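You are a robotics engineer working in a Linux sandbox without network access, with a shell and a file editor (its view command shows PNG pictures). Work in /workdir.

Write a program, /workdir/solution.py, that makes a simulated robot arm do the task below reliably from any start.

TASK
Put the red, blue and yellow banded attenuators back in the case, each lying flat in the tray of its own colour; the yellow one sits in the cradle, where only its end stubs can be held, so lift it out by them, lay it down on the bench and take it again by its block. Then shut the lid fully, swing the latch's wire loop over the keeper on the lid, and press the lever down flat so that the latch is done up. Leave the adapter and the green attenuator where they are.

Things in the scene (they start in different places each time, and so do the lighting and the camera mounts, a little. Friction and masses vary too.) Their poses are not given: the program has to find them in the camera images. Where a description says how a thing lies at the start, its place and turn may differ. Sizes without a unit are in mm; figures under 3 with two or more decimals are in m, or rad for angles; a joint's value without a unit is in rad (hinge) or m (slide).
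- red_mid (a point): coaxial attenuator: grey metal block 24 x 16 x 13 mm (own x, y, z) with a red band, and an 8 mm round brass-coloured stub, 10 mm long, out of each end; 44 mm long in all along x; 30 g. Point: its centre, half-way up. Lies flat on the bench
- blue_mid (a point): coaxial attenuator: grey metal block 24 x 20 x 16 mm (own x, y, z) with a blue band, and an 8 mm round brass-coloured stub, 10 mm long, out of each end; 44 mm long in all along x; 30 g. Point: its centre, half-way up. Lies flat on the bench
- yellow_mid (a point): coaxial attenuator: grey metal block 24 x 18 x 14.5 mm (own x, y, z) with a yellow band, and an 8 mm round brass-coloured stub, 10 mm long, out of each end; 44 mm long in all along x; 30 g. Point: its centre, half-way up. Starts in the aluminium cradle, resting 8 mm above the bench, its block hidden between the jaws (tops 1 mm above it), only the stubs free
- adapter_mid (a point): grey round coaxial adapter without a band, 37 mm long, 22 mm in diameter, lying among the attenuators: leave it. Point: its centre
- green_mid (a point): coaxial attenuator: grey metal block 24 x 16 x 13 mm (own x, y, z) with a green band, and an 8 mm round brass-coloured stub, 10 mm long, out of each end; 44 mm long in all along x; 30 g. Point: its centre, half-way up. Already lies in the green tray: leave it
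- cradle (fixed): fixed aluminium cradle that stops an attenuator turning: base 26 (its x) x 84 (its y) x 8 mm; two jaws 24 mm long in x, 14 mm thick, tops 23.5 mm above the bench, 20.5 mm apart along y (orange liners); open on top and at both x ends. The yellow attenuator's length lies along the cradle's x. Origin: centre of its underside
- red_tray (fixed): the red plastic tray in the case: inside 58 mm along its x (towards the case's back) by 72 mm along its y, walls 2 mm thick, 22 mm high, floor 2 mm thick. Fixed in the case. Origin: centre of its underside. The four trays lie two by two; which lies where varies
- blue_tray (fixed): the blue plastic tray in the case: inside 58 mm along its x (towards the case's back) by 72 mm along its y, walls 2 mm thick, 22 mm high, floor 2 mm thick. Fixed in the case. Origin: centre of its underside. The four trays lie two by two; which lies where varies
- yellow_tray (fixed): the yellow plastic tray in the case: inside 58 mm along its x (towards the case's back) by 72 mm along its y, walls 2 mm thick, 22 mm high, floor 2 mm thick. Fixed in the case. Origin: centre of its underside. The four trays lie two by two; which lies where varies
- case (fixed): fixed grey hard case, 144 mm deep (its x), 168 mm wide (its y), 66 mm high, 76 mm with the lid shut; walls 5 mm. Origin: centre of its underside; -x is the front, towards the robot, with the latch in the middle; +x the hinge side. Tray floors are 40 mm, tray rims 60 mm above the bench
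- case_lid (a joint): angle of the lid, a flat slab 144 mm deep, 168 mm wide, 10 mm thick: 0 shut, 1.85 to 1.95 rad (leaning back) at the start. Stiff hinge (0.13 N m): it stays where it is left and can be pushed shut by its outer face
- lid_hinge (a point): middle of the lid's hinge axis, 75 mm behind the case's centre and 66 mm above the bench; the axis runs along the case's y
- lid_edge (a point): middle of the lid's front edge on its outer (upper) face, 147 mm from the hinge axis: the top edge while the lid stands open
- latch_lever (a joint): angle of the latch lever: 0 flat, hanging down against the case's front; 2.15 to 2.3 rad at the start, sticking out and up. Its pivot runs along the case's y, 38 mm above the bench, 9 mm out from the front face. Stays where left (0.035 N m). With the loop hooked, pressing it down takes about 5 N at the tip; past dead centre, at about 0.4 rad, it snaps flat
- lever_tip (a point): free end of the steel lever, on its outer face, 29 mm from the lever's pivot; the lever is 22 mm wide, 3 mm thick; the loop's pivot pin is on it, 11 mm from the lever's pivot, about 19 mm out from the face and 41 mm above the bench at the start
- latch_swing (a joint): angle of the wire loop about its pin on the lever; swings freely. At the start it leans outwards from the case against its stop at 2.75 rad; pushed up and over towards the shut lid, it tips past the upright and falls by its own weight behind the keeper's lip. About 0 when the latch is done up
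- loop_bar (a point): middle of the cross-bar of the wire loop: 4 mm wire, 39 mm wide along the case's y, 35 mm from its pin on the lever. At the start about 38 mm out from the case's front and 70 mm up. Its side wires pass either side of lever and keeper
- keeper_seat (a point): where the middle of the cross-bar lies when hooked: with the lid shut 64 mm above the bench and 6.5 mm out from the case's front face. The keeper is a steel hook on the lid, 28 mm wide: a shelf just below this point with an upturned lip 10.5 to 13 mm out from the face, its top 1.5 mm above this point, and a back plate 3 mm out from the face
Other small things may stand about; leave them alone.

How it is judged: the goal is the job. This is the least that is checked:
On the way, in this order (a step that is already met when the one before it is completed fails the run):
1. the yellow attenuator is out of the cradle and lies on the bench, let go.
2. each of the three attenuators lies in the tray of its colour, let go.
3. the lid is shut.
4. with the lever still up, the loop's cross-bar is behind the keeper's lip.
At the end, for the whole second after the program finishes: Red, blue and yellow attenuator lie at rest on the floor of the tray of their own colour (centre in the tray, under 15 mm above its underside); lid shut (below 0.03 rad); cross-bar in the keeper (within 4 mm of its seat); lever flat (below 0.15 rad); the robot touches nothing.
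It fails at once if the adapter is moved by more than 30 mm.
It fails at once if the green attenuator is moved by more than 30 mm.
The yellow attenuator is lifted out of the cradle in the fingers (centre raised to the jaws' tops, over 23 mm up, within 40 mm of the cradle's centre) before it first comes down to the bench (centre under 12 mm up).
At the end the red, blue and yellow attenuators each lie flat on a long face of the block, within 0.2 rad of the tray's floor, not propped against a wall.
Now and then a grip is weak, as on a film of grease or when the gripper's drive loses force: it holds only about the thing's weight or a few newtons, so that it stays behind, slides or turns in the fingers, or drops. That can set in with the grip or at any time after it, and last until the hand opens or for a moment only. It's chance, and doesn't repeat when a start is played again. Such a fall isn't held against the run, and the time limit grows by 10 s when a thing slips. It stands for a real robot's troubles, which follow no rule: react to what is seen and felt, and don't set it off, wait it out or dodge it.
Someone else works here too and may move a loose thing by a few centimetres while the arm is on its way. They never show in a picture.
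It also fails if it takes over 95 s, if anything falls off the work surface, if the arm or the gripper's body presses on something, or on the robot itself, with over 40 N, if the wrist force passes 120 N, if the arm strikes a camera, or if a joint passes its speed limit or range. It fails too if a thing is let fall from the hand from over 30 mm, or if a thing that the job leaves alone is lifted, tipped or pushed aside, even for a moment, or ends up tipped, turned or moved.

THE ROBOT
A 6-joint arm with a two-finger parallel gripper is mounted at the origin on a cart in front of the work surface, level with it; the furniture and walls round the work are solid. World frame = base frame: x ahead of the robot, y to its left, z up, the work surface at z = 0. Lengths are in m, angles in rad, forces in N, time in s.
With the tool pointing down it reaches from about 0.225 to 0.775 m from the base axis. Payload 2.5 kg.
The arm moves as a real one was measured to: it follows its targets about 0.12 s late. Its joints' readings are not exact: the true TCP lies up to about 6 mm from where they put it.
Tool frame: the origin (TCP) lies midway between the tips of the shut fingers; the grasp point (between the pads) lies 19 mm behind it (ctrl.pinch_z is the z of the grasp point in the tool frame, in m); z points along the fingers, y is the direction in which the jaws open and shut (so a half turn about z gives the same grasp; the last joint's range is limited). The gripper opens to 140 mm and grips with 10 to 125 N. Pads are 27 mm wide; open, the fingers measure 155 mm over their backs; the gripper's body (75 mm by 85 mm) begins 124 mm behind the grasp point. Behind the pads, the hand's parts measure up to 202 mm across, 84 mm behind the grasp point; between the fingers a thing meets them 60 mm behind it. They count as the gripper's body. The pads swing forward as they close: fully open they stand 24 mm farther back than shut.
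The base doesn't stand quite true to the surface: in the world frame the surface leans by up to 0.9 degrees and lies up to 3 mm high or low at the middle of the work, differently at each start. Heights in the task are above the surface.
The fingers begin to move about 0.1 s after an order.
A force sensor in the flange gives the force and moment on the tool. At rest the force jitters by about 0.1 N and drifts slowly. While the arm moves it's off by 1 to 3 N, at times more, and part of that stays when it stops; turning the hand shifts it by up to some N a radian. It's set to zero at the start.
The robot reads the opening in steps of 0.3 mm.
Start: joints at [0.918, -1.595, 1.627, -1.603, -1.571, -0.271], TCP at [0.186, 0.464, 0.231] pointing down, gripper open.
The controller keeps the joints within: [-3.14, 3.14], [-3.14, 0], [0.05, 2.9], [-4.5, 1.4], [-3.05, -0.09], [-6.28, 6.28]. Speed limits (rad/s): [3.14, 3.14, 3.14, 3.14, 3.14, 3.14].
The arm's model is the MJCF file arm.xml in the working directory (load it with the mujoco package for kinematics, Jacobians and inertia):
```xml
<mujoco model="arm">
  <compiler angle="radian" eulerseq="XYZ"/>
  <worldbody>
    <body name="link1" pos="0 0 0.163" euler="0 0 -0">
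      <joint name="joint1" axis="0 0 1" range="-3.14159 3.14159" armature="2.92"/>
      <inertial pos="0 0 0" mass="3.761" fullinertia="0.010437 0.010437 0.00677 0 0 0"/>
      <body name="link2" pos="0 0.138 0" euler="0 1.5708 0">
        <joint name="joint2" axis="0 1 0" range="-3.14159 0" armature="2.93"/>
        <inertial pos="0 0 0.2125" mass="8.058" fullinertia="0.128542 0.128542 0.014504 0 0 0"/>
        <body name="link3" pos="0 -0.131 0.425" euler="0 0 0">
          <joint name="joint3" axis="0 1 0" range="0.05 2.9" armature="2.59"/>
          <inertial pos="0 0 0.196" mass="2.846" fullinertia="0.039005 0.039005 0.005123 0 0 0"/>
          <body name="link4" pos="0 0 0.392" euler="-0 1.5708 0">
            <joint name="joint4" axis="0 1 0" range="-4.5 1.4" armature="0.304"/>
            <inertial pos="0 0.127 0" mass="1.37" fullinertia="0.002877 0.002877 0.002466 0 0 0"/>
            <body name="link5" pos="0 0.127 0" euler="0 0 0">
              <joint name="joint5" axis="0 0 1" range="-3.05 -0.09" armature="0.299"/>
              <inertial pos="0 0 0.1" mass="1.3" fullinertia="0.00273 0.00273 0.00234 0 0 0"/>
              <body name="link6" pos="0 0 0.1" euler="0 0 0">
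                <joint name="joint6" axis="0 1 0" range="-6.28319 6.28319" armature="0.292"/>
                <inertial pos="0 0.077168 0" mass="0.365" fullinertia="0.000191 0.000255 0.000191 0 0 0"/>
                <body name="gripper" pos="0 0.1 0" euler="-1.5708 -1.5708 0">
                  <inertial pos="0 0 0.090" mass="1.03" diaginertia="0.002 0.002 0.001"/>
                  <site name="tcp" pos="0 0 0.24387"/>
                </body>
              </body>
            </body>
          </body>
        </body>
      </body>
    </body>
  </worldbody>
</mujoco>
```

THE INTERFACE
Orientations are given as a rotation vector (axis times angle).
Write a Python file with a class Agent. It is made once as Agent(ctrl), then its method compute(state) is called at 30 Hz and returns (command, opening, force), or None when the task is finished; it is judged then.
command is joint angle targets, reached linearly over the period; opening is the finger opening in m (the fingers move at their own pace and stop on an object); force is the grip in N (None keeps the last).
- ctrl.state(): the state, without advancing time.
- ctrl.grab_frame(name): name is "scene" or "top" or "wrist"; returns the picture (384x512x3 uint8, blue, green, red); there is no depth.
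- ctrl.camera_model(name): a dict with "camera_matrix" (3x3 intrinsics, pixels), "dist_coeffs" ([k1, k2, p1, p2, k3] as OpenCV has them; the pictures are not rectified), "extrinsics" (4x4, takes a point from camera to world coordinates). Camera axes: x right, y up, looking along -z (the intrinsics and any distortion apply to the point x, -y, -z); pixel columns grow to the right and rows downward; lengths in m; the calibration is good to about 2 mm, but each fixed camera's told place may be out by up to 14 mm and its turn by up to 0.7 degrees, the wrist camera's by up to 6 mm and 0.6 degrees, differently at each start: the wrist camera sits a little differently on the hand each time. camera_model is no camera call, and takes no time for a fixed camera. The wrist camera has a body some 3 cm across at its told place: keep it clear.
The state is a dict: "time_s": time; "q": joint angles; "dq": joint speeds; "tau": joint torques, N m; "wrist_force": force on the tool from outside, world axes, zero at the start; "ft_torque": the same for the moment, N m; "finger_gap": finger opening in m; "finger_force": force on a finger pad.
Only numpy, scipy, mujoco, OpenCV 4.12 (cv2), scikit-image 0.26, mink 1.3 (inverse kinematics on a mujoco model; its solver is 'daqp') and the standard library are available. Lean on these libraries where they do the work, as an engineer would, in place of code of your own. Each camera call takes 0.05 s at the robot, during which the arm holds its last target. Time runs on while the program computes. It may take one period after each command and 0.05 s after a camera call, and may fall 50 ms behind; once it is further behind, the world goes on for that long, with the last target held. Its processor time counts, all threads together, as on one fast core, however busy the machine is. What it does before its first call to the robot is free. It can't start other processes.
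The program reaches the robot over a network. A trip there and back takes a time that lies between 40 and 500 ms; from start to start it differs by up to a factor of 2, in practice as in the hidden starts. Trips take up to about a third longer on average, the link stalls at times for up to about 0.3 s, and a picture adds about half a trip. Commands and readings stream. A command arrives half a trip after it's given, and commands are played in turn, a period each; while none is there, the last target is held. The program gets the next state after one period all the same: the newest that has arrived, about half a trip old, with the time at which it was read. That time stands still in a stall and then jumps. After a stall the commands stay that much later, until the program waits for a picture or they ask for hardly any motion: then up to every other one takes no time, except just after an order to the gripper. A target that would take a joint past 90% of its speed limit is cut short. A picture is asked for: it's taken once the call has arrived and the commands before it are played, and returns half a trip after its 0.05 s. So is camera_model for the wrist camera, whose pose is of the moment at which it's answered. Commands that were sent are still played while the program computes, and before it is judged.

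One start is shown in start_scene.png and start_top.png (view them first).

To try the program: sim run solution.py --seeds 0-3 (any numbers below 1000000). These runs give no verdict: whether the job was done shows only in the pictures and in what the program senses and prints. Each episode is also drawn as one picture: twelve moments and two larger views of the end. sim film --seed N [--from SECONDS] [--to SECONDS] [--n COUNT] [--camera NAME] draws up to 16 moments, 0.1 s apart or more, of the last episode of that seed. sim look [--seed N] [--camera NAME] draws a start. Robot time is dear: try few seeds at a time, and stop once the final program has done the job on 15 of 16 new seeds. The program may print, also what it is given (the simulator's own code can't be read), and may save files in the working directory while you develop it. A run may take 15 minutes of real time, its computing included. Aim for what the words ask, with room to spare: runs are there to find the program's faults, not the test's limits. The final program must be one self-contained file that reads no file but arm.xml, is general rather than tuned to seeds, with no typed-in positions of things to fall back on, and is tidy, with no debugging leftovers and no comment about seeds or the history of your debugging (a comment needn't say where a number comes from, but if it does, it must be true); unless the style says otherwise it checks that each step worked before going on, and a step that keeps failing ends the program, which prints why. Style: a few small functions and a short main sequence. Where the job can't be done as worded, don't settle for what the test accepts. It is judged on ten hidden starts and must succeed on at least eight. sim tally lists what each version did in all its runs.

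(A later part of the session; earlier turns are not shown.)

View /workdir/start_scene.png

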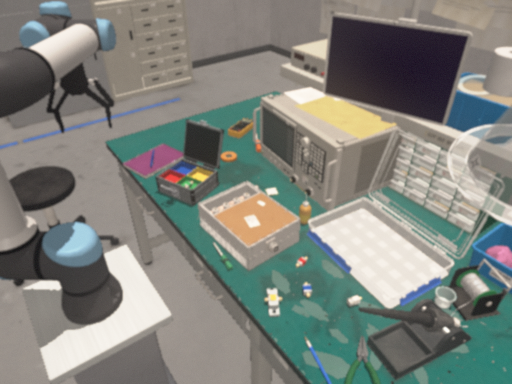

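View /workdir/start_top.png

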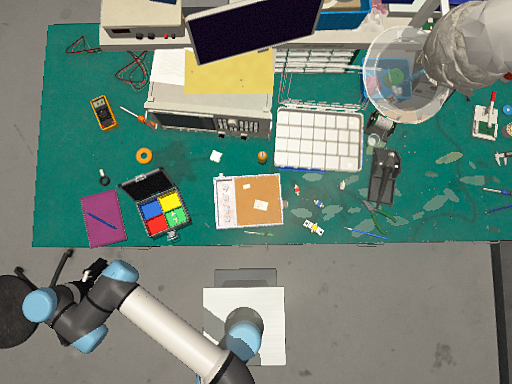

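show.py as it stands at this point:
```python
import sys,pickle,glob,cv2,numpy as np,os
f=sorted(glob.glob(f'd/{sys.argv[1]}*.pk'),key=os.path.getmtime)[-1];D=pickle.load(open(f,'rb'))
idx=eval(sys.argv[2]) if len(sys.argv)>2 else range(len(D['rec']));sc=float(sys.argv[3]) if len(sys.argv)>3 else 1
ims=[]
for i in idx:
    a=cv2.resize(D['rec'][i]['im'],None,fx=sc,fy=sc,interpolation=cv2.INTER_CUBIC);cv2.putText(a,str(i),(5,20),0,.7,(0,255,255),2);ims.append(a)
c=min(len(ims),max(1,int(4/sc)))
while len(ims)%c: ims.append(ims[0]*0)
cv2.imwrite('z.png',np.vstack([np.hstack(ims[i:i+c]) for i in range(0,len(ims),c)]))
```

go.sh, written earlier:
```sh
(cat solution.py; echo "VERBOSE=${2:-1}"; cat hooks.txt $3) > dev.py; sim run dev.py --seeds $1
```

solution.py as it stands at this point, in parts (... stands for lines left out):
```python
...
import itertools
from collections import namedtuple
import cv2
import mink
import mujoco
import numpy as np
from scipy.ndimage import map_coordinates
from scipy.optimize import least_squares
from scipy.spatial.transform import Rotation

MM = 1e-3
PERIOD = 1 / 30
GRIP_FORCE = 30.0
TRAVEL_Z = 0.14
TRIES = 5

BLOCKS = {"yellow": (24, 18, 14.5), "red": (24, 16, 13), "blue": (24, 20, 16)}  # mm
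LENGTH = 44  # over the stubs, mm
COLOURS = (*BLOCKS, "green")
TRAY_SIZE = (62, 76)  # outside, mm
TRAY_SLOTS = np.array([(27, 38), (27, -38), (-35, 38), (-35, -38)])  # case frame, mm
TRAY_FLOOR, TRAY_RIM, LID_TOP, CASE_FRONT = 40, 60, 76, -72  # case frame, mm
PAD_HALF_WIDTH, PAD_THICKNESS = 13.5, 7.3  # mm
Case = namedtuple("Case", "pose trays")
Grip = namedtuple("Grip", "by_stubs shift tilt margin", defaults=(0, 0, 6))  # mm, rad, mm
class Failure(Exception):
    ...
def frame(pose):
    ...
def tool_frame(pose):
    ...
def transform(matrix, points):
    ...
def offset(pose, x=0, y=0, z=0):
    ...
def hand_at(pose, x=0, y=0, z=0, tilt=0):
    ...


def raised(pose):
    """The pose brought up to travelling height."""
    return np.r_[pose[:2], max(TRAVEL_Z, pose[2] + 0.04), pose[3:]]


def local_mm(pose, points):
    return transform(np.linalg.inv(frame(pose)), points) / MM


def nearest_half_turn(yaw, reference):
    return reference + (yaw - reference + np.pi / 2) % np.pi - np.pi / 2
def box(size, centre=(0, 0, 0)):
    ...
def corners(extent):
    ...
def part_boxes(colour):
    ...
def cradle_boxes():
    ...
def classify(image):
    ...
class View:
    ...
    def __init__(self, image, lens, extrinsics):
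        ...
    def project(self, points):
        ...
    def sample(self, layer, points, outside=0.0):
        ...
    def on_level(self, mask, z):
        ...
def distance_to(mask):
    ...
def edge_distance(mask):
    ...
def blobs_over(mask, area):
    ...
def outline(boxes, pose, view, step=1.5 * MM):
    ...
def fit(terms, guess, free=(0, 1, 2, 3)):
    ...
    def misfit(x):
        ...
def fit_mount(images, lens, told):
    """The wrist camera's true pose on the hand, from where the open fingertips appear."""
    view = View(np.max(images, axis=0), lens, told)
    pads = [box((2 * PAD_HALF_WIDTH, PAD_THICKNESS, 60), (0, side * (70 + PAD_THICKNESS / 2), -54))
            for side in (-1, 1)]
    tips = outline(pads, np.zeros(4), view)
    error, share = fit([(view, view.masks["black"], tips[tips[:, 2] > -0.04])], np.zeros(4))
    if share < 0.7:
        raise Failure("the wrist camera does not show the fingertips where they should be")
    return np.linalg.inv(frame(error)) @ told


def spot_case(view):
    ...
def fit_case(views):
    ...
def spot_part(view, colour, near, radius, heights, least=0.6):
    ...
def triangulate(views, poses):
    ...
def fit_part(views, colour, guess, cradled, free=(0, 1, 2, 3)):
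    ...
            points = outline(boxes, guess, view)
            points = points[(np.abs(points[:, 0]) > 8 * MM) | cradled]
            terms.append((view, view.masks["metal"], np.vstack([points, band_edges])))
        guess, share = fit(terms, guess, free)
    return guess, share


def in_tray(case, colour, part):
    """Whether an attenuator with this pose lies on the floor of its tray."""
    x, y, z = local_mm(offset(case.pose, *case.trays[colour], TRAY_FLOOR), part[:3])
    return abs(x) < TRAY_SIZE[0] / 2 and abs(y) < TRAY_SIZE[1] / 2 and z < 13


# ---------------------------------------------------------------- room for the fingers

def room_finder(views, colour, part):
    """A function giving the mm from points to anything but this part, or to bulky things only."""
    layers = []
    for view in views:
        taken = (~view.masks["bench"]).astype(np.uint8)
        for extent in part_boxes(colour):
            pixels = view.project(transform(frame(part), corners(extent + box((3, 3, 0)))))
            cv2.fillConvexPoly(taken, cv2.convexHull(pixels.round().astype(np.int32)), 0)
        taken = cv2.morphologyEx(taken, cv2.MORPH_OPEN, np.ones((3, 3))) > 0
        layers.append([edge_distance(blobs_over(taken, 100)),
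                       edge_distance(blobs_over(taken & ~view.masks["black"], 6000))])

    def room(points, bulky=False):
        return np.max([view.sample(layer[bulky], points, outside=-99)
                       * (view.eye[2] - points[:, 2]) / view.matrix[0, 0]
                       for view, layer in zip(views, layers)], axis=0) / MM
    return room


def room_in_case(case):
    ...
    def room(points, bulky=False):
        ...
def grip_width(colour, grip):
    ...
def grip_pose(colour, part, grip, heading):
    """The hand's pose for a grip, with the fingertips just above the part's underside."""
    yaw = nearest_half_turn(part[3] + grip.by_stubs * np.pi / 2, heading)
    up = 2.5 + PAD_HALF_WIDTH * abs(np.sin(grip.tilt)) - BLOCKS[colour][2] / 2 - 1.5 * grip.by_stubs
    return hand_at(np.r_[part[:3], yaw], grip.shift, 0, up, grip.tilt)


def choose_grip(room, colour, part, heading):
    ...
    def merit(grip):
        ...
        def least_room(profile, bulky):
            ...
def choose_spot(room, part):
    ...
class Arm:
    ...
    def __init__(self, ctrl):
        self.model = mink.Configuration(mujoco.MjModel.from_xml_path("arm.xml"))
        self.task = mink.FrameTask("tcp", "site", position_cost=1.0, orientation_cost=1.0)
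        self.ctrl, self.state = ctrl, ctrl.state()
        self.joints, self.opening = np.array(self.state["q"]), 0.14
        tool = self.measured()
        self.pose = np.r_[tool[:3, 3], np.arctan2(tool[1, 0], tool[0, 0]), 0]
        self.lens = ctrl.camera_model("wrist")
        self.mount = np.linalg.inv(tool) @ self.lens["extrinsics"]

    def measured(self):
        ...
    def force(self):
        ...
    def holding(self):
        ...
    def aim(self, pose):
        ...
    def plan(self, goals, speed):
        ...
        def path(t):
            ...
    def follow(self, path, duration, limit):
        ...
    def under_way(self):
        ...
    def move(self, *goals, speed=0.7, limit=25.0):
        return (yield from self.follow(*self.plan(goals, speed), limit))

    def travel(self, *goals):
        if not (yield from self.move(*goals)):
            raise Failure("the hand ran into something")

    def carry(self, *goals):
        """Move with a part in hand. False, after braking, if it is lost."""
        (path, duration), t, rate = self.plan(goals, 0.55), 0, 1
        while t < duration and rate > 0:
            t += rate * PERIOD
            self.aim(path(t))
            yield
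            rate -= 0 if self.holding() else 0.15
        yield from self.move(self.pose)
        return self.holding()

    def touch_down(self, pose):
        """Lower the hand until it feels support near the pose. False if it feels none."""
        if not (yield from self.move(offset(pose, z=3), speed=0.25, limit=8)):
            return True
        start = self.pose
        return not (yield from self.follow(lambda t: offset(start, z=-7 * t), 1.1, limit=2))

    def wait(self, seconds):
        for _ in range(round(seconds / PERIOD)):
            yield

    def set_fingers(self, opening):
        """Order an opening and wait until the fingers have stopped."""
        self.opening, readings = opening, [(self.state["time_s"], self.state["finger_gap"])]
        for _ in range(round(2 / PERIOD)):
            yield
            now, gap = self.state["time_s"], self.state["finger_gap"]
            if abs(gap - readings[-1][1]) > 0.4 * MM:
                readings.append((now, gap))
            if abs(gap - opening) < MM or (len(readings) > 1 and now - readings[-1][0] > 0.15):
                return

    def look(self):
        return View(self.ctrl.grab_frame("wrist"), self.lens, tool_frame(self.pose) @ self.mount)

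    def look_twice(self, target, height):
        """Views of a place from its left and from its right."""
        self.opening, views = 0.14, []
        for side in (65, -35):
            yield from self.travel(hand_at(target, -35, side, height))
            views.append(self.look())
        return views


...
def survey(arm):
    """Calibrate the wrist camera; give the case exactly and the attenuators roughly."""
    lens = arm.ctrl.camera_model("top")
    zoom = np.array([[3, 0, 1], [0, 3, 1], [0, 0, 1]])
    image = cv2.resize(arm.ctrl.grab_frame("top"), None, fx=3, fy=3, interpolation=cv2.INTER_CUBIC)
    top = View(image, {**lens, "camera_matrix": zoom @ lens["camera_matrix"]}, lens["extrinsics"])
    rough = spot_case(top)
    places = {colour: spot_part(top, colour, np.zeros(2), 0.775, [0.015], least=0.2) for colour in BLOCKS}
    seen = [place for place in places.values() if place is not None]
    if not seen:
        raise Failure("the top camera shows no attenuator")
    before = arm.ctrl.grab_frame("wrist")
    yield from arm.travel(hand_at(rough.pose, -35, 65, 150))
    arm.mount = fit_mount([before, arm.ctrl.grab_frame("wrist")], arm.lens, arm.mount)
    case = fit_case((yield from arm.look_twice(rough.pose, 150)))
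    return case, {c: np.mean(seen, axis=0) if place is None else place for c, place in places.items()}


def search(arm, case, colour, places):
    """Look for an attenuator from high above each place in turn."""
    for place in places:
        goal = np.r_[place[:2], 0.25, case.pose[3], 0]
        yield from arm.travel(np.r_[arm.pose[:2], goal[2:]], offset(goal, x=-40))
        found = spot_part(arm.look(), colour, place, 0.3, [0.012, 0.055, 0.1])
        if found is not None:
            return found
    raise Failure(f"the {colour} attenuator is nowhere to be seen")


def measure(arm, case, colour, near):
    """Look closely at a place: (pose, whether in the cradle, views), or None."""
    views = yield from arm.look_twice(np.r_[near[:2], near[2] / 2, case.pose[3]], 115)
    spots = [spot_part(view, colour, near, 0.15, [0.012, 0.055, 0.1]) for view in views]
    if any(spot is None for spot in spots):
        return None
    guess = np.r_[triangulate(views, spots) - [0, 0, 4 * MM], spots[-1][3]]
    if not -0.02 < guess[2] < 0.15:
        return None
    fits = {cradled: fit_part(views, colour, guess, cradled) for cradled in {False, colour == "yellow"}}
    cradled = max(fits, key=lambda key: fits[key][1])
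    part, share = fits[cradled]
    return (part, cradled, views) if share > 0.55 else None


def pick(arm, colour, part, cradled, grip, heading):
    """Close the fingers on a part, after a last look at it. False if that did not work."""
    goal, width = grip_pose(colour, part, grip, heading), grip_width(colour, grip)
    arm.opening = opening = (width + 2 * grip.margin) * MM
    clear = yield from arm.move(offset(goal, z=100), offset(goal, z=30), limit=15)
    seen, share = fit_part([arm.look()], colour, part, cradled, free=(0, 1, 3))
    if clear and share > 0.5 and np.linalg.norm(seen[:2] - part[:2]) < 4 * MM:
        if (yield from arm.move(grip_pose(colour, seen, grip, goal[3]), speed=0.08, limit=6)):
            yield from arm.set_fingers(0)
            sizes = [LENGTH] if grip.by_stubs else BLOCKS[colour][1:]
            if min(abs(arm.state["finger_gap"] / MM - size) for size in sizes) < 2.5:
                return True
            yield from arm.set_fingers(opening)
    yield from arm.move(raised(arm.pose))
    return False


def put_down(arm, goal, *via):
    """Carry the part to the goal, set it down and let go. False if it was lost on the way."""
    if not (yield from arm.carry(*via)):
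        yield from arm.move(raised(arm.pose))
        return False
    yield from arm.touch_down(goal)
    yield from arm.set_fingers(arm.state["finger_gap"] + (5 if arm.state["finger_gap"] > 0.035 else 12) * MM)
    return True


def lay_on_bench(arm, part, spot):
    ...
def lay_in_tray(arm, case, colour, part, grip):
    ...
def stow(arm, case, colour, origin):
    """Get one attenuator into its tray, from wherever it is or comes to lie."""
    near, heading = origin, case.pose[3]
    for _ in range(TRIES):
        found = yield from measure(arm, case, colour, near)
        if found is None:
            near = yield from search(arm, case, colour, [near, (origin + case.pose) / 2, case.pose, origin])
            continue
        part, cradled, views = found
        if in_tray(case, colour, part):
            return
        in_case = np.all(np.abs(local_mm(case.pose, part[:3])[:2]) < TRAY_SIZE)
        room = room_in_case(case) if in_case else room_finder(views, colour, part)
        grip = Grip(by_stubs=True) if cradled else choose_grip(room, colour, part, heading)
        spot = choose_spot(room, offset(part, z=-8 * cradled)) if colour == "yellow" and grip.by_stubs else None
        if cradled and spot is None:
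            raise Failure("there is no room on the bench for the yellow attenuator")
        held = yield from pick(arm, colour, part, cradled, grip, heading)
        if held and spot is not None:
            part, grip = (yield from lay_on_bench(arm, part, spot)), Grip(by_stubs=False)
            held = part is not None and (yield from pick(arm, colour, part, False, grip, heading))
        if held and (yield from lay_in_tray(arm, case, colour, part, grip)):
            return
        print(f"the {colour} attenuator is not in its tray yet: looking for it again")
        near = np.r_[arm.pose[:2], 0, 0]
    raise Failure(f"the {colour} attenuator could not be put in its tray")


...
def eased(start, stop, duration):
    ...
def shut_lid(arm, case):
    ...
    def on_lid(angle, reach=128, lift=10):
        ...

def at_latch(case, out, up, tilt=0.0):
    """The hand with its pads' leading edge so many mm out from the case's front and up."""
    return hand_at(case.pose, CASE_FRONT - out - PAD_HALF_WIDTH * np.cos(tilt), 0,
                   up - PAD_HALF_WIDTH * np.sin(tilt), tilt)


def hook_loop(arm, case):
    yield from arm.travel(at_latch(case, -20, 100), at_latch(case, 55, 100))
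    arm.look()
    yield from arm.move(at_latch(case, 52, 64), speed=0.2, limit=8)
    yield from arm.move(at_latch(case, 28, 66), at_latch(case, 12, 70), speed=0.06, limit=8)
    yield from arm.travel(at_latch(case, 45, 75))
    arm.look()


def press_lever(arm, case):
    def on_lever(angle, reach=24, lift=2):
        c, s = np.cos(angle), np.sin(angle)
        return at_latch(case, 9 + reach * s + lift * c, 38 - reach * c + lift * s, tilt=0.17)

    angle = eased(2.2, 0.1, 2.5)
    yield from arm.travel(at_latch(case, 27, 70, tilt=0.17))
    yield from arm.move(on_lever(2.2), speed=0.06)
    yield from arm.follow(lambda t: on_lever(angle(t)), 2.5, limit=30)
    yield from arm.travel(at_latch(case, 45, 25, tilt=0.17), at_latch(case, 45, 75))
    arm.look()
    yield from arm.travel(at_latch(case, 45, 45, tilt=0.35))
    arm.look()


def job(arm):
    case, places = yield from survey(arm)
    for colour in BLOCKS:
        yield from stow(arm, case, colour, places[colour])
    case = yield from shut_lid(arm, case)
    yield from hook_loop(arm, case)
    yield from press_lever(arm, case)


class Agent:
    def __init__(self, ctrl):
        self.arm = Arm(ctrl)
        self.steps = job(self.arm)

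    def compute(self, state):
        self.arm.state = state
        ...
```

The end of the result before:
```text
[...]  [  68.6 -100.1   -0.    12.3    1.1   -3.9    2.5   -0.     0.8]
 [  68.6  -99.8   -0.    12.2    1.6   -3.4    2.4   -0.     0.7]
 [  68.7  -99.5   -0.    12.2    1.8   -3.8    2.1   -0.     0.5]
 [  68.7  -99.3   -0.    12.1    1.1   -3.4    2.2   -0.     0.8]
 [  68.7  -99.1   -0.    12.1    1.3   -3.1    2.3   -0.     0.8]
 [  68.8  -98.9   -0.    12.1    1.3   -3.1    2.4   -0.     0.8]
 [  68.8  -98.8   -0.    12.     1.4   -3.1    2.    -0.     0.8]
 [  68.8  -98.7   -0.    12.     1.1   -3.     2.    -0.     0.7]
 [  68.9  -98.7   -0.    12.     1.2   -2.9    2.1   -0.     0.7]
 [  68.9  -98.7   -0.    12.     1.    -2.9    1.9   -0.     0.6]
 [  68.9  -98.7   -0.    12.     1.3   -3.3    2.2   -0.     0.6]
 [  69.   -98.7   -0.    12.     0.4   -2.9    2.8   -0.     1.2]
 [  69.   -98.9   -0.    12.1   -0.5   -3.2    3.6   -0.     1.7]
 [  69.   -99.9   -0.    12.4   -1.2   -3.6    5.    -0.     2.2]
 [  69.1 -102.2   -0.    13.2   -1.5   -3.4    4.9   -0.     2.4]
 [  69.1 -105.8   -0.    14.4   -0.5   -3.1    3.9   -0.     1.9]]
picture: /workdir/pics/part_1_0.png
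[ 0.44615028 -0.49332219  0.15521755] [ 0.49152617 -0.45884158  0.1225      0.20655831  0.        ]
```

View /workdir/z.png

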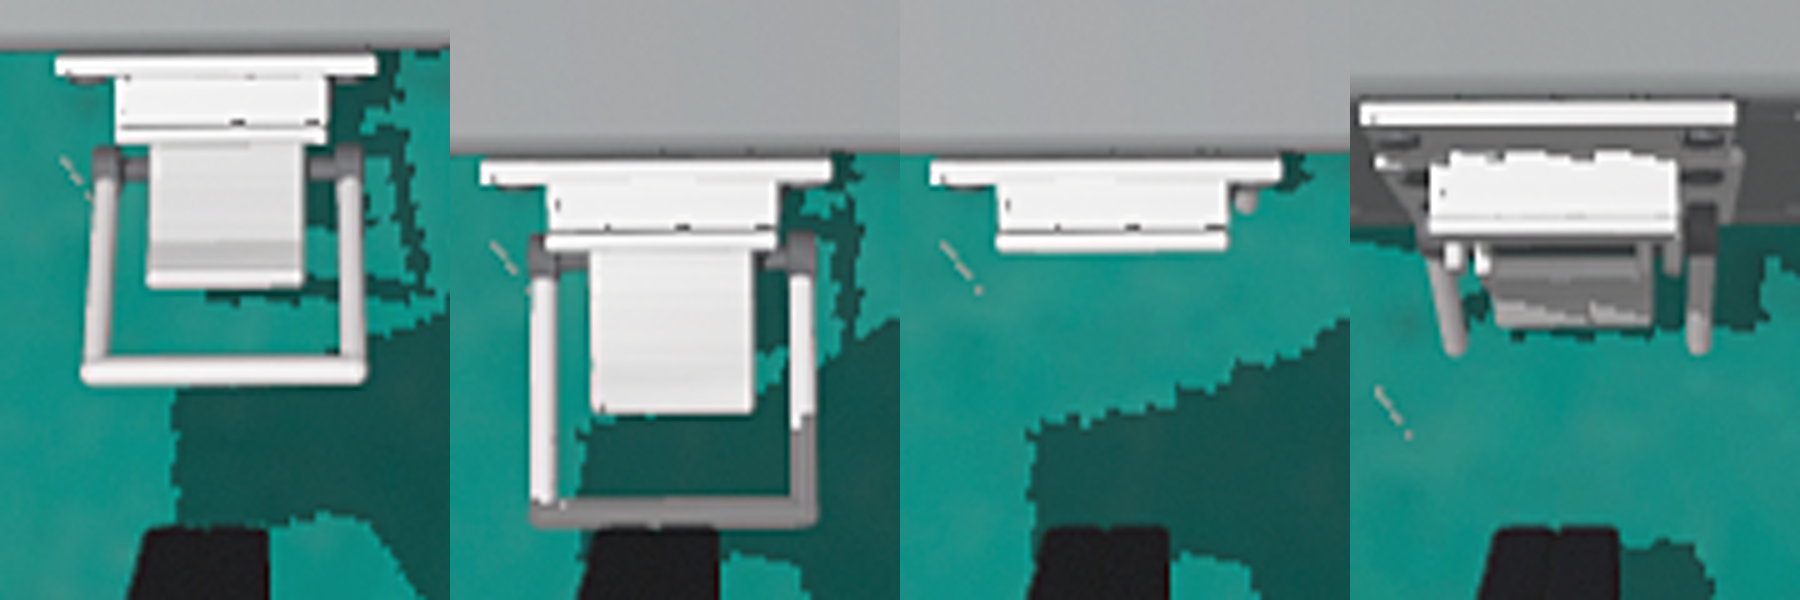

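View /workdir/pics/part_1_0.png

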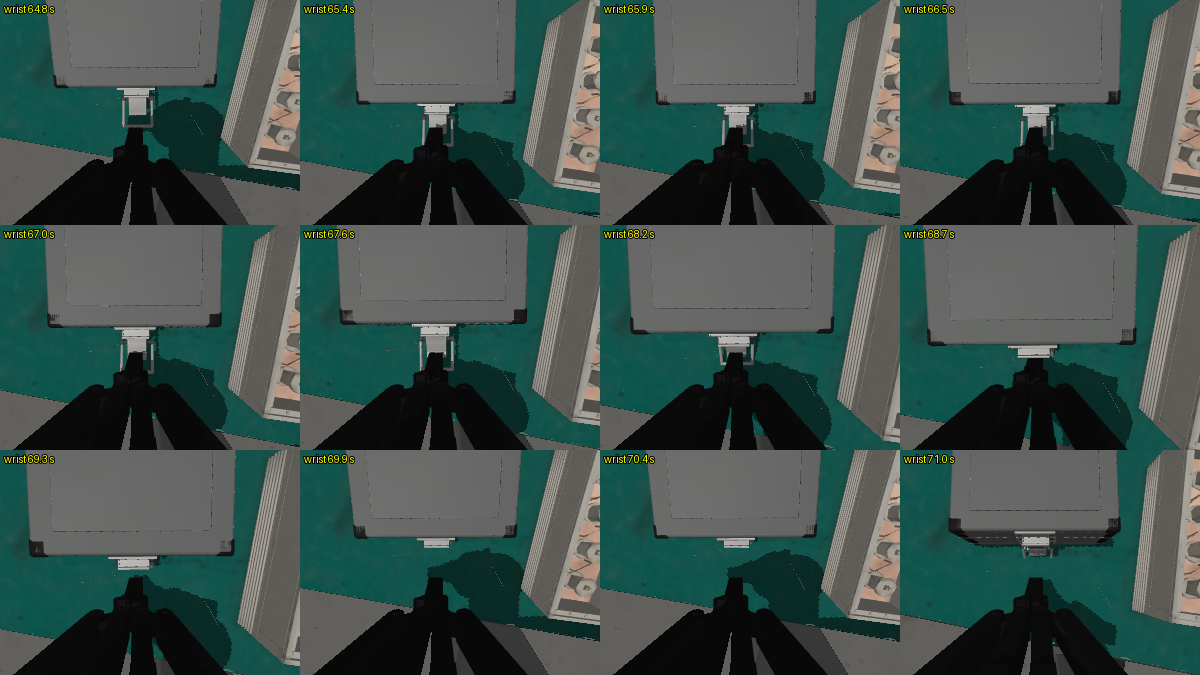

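```bash
cd /workdir; cat > ed.py <<'E'
s=open('solution.py').read()
def rep(a,b):
    global s
    assert s.count(a)==1,(s.count(a),a);s=s.replace(a,b)
def between(a,b,new):
    global s
    i=s.index(a);j=s.index(b,i);s=s[:i]+new+s[j:]
def save(): open('solution.py','w').write(s)
E
python - <<'E'
from ed import *
between('    def set_fingers','    def look(self)','''    def set_fingers(self, opening):
        """Move the fingers gently to an opening, or until a part stops them."""
        self.opening, since = last, _ = self.state["finger_gap"], None
        for _ in range(round(2 / PERIOD)):
            self.opening += np.clip(opening - self.opening, -1.5 * MM, 1.5 * MM)
            yield
            now, gap = self.state["time_s"], self.state["finger_gap"]
            if abs(gap - last) > 0.4 * MM:
                last, since = gap, now
            if abs(gap - opening) < MM or (since is not None and now - since > 0.15):
                break
        self.opening = opening

'''.replace('self.opening, since = last, _ = self.state["finger_gap"], None','self.opening = last = self.state["finger_gap"]\n        since = None'))
between('    def look_twice','# ------','''    def look_twice(self, target):
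        """Views of a place from its left and from its right, the fingers out of the way."""
        self.opening, views = 0.14, []
        for pose in viewpoints(target):
            yield from self.travel(pose)
            views.append(self.look())
        return views


''')
rep('def local_mm','''def viewpoints(target):
    return [hand_at(np.r_[target[:2], LOOK_Z, target[3]], -40, side) for side in (85, -45)]


def local_mm''')
rep('TRAVEL_Z = 0.14','TRAVEL_Z, LOOK_Z, SEARCH_Z = 0.14, 0.17, 0.25')
rep('place[:2], 0.25,','place[:2], SEARCH_Z,')
rep('arm.travel(hand_at(rough.pose, -35, 65, 150))','arm.travel(viewpoints(rough.pose)[0])')
rep('look_twice(rough.pose, 150)','look_twice(rough.pose)')
rep('look_twice(np.r_[near[:2], near[2] / 2, case.pose[3]], 115)','look_twice(np.r_[near[:3], case.pose[3]])')
rep('''on the hand, from where the open fingertips appear."""''','''on the hand, from the open fingers; and their mask."""''')
rep('return np.linalg.inv(frame(error)) @ told','return np.linalg.inv(frame(error)) @ told, distance_to(blobs_over(view.masks["black"], 3000)) < 4')
rep('arm.mount = fit_mount','arm.mount, arm.fingers = fit_mount')
rep('''self.lens["extrinsics"]
''','''self.lens["extrinsics"]
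        self.fingers = None  # the pixels that the open fingers hide
''')
rep('def room_finder(views, colour, part):','def room_finder(views, fingers, colour, part):')
rep('room_finder(views, colour, part)','room_finder(views, arm.fingers, colour, part)')
rep('(~view.masks["bench"])','(~view.masks["bench"] & ~fingers)')
between('        layers.append([edge','\n    def room(','''        layers.append([np.where(fingers, -99, edge_distance(blobs_over(taken, area))) for area in (80, 4500)])
''')
rep('up = 2.5 + PAD_HALF_WIDTH * abs(np.sin(grip.tilt)) - BLOCKS[colour][2] / 2 - 1.5 * grip.by_stubs','up = (1.5 if grip.by_stubs else 4) + 10 * abs(grip.tilt) - BLOCKS[colour][2] / 2')
rep('(34, 95)]','(34, 95), (38, 125), (42, 155)]')
between('def in_tray','# ------','''def in_tray(case, colour, part):
    """Whether an attenuator with this pose lies on its tray's floor, both ends inside the walls."""
    rest = offset(case.pose, *case.trays[colour], TRAY_FLOOR + BLOCKS[colour][2] / 2)
    ends = local_mm(rest, [offset(part, x)[:3] for x in (-LENGTH / 2, LENGTH / 2)])
    return bool(np.all(np.abs(ends) < (TRAY_SIZE[0] / 2 - 1, TRAY_SIZE[1] / 2 - 1, 4)))


def loop_contrast(view, case):
    """How clearly the loop's side wires show where they stand while it leans outwards."""
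    wires = []
    for side in (-1, 1):
        lines = [[(CASE_FRONT - 19 - 19 * share, side * y, 41 + 29 * share)
                  for share in np.linspace(0.45, 0.8, 8)] for y in np.arange(12, 27.1, 0.5)]
        points = transform(frame(case.pose), np.array(lines) * MM)
        colours = np.stack([view.sample(channel, points) for channel in cv2.split(view.image)], -1)
        steps = np.linalg.norm(colours[6:] - colours[:-6], axis=-1)
        wires.append(np.median(np.minimum(steps[6:], steps[:-6]), axis=1).max())
    return min(wires)


''')
between('    if clear and share','def put_down','''    if clear and share > 0.5 and np.linalg.norm(seen[:2] - part[:2]) < 5 * MM:
        goal = grip_pose(colour, seen, grip, goal[3])
        if not (yield from arm.move(goal, speed=0.08, limit=5)):
            yield from arm.move(offset(arm.pose, z=2))
        if arm.pose[2] < goal[2] + 5 * MM:
            yield from arm.set_fingers(0)
            sizes = [LENGTH] if grip.by_stubs else BLOCKS[colour][1:]
            if any(-4 < arm.state["finger_gap"] / MM - size < 1.5 for size in sizes):
                return True
            yield from arm.set_fingers(opening)
    yield from arm.move(raised(arm.pose))
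    return False


''')
between('def put_down','def stow','''def carry(arm, *goals):
    """Carry the part through the goals. False, with the hand raised, if it is lost on the way."""
    kept = yield from arm.move_while(arm.holding, *goals)
    if not kept:
        yield from arm.move(raised(arm.pose))
    return kept


def put_down(arm, goal, grip):
    """Lower the part until it rests and let go. Gives how many mm above the goal that was."""
    yield from arm.touch_down(goal)
    yield from arm.set_fingers(arm.state["finger_gap"] + (8 if grip.by_stubs else 14) * MM)
    return (arm.pose[2] - goal[2]) / MM


def lay_on_bench(arm, part, grip, spot):
    """Lay the part in hand on the bench, turned as it was: its new pose, or None."""
    goal = arm.pose + np.r_[spot - part[:3], 0, 0]
    if not (yield from carry(arm, offset(arm.pose, z=35), offset(goal, z=40))):
        return None
    high = yield from put_down(arm, goal, grip)
    yield from arm.travel(offset(arm.pose, z=30))
    return offset(np.r_[spot, part[3]], z=high)


def lay_in_tray(arm, case, colour, part, grip):
    """Lay the part in hand in the middle of its tray. True if it is seen to lie flat there."""
    rest = offset(case.pose, *case.trays[colour], TRAY_FLOOR + BLOCKS[colour][2] / 2)
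    rest[3] += grip.by_stubs * np.pi / 2
    heading = case.pose[3]
    if grip.tilt < 0:  # half a turn, so that the hand leans away from the lid
        heading += np.copysign(np.pi, arm.pose[3] - heading)
    goal = grip_pose(colour, rest, grip, heading)
    route, aside = [raised(arm.pose), raised(goal)], local_mm(case.pose, part[:3])[1]
    if abs(aside) > 120:  # come in from the side, in front of the lid
        route.insert(1, raised(np.r_[offset(case.pose, -10, np.copysign(120, aside))[:3], goal[3:]]))
    if not (yield from carry(arm, *route)):
        return False
    seen, share = fit_part([arm.look()], colour, rest + (arm.pose - goal)[:4], False, free=(0, 1))
    slid = (local_mm(goal, seen[:3]) - local_mm(goal, rest[:3]))[0] if share > 0.5 else 0
    high = yield from put_down(arm, offset(goal, x=-np.clip(slid, -8, 8)), grip)
    yield from arm.travel(raised(arm.pose))
    seen, share = fit_part([arm.look()], colour, rest, False, free=(0, 1, 3))
    return high < 6 and share > 0.7 and in_tray(case, colour, seen)


''')
rep('lay_on_bench(arm, part, spot))','lay_on_bench(arm, part, grip, spot))')
between('    def carry(self','    def touch_down','''    def move_while(self, condition, *goals):
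        """Move, but brake if the condition fails. Whether it still holds at rest."""
        (path, duration), t, rate = self.plan(goals, 0.55), 0, 1
        while t < duration and rate > 0:
            t += rate * PERIOD
            self.aim(path(t))
            yield
            rate -= 0 if condition() else 0.15
        yield from self.follow(lambda t: self.pose, 0, np.inf)
        return condition()

''')
between('def hook_loop','def job','''def hook_loop(arm, case):
    """Sweep the loop up and over. The pads lean back: upright, their friction would jam it."""
    tilt, viewpoint = 0.3, at_latch(case, 62, 90)
    yield from arm.travel(at_latch(case, -20, 100), viewpoint)
    leaning_out = loop_contrast(arm.look(), case)
    for _ in range(3):
        yield from arm.move(at_latch(case, 58, 50, tilt), speed=0.2, limit=10)
        yield from arm.move(at_latch(case, 30, 68, tilt), at_latch(case, 12, 71, tilt), speed=0.06, limit=8)
        yield from arm.travel(offset(arm.pose, -10, 0, 22), viewpoint)
        if loop_contrast(arm.look(), case) < 0.5 * leaning_out:
            return
    raise Failure("the loop does not go over the keeper")


def press_lever(arm, case):
    """Press the lever down along its arc, feeling for the pull of the hooked loop."""
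    def on_lever(angle, reach=24, lift=2):
        c, s = np.cos(angle), np.sin(angle)
        return at_latch(case, 9 + reach * s + lift * c, 38 - reach * c + lift * s, tilt)

    def pressing(t):
        forces.append(arm.force())
        return on_lever(angle(t))

    tilt, angle, forces = 0.17, eased(2.2, 0.1, 2.5), []
    yield from arm.travel(at_latch(case, 28, 68, tilt))
    yield from arm.move(on_lever(2.2), speed=0.06)
    pressed = yield from arm.follow(pressing, 2.5, limit=30)
    yield from arm.travel(at_latch(case, 45, 25, tilt), at_latch(case, 62, 90))
    arm.look()
    yield from arm.travel(at_latch(case, 45, 45, tilt=0.35))
    arm.look()


''')
save()
E
sed -i 's/find_bar find_lever/loop_contrast carry bar_in_keeper/' hooks.txt; sh go.sh 2; python show.py r
```

View /workdir/z.png

```text
seed 2: ran (68.2 s, 0.56 s of it while the program computed)
  peaks (forces smoothed over 0.04 s; joint_speed as a share of its limit): {'wrist_N': 23.54, 'joint_speed': 0.69}; upsets: ['red was moved 19 mm at 7.3 s']
  printed:
      0.0 #0 spot_part [ 378.1 -332.3   15.  2618. ] 
      0.0 #0 spot_part [ 481.9 -335.4   15.  2792.5] 
      0.0 #0 spot_part [ 492.8 -206.5   15.  2094.4] 
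      2.1 #2 fit_mount [  88.4   14.3 -223.7] [0 0 0] 
      3.5 #4 fit_case [429.2 341.7   5.7 242.3] 
      6.6 #6 spot_part [ 367.9 -338.2   12.  2792.5] 
      6.6 #6 spot_part [ 365.2 -337.6   12.  2792.5] 
      6.6 #6 fit_part [ 365.5 -338.8   15.3 2704.1] 0.97 
      6.6 #6 fit_part [ 365.4 -338.8   15.2 2707.6] 1.00 
      6.6 #6 choose_spot [ 425.4 -388.8    7.2] 
      8.3 #7 fit_part [ 365.6 -338.4   15.2 2706.2] 1.00 
     10.1 #7 pick True gap=41.6
     11.2 #7 carry True 
     12.8 #7 touch_down True dz=0.1
     13.1 #7 put_down 0.07 
     15.7 #8 fit_part [ 425.7 -389.4    7.2 2690.1] 1.00 
     17.5 #8 pick True gap=16.2
     20.7 #8 carry True 
     20.7 #9 fit_part [464.6 311.2 143.3 242.3] 0.82 
     22.5 #9 touch_down True dz=1.8
     23.0 #9 put_down 1.78 
     23.8 #10 fit_part [463.5 310.7  52.9 241.9] 0.99 
     23.8 #10 lay_in_tray True 
     23.8 #10 stow None 
     27.1 #12 spot_part [ 489.6 -351.2   12.     0. ] 
     27.1 #12 spot_part [ 488.  -351.5   12.  2967.1] 
     27.1 #12 fit_part [ 487.5 -353.3    6.4 2936.9] 1.00 
     27.1 #12 choose_grip (False, 0, 0, 6) 
     28.5 #13 fit_part [ 487.6 -353.8    6.4 2923.2] 0.96 
     30.2 #13 pick True gap=14.0
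     33.4 #13 carry True 
     33.4 #14 fit_part [404.4 296.1 142.5 242.3] 0.69 
     35.4 #14 touch_down True dz=0.4
     35.9 #14 put_down 0.43 
     36.8 #15 fit_part [403.7 295.9  52.2 243.7] 0.99 
     36.8 #15 lay_in_tray True 
     36.8 #15 stow None 
     39.5 #17 spot_part [ 484.8 -212.7   12.  2094.4] 
     39.5 #17 spot_part [ 485.  -211.7   12.  2094.4] 
     39.5 #17 fit_part [ 483.2 -212.3    9.1 2167.1] 1.00 
     39.5 #17 choose_grip (False, 0, 0, 6) 
     41.5 #18 fit_part [ 483.3 -212.8    9.1 2141.4] 0.98 
     43.2 #18 pick True gap=18.3
     46.3 #18 carry True 
     46.3 #19 fit_part [446.7 385.  144.  242.3] 0.82 
     48.0 #19 touch_down True dz=2.2
     48.4 #19 put_down 2.22 
     49.3 #20 fit_part [444.9 384.4  53.7 254.5] 0.99 
     49.3 #20 lay_in_tray True 
     49.3 #20 stow None 
     55.2 #20 touch_down True dz=0.3
     55.2 #20 shut_lid [429.2 341.7   6.  242.3] 
     56.4 #21 loop_contrast 100.25293 
     60.1 #22 loop_contrast 7.047375 
     60.1 #22 hook_loop None 
     66.7 #24 press_lever None 
    d/r17799455.pk
seed 2 drawn, picture: /workdir/pics/film_4_2.png
1 run
```

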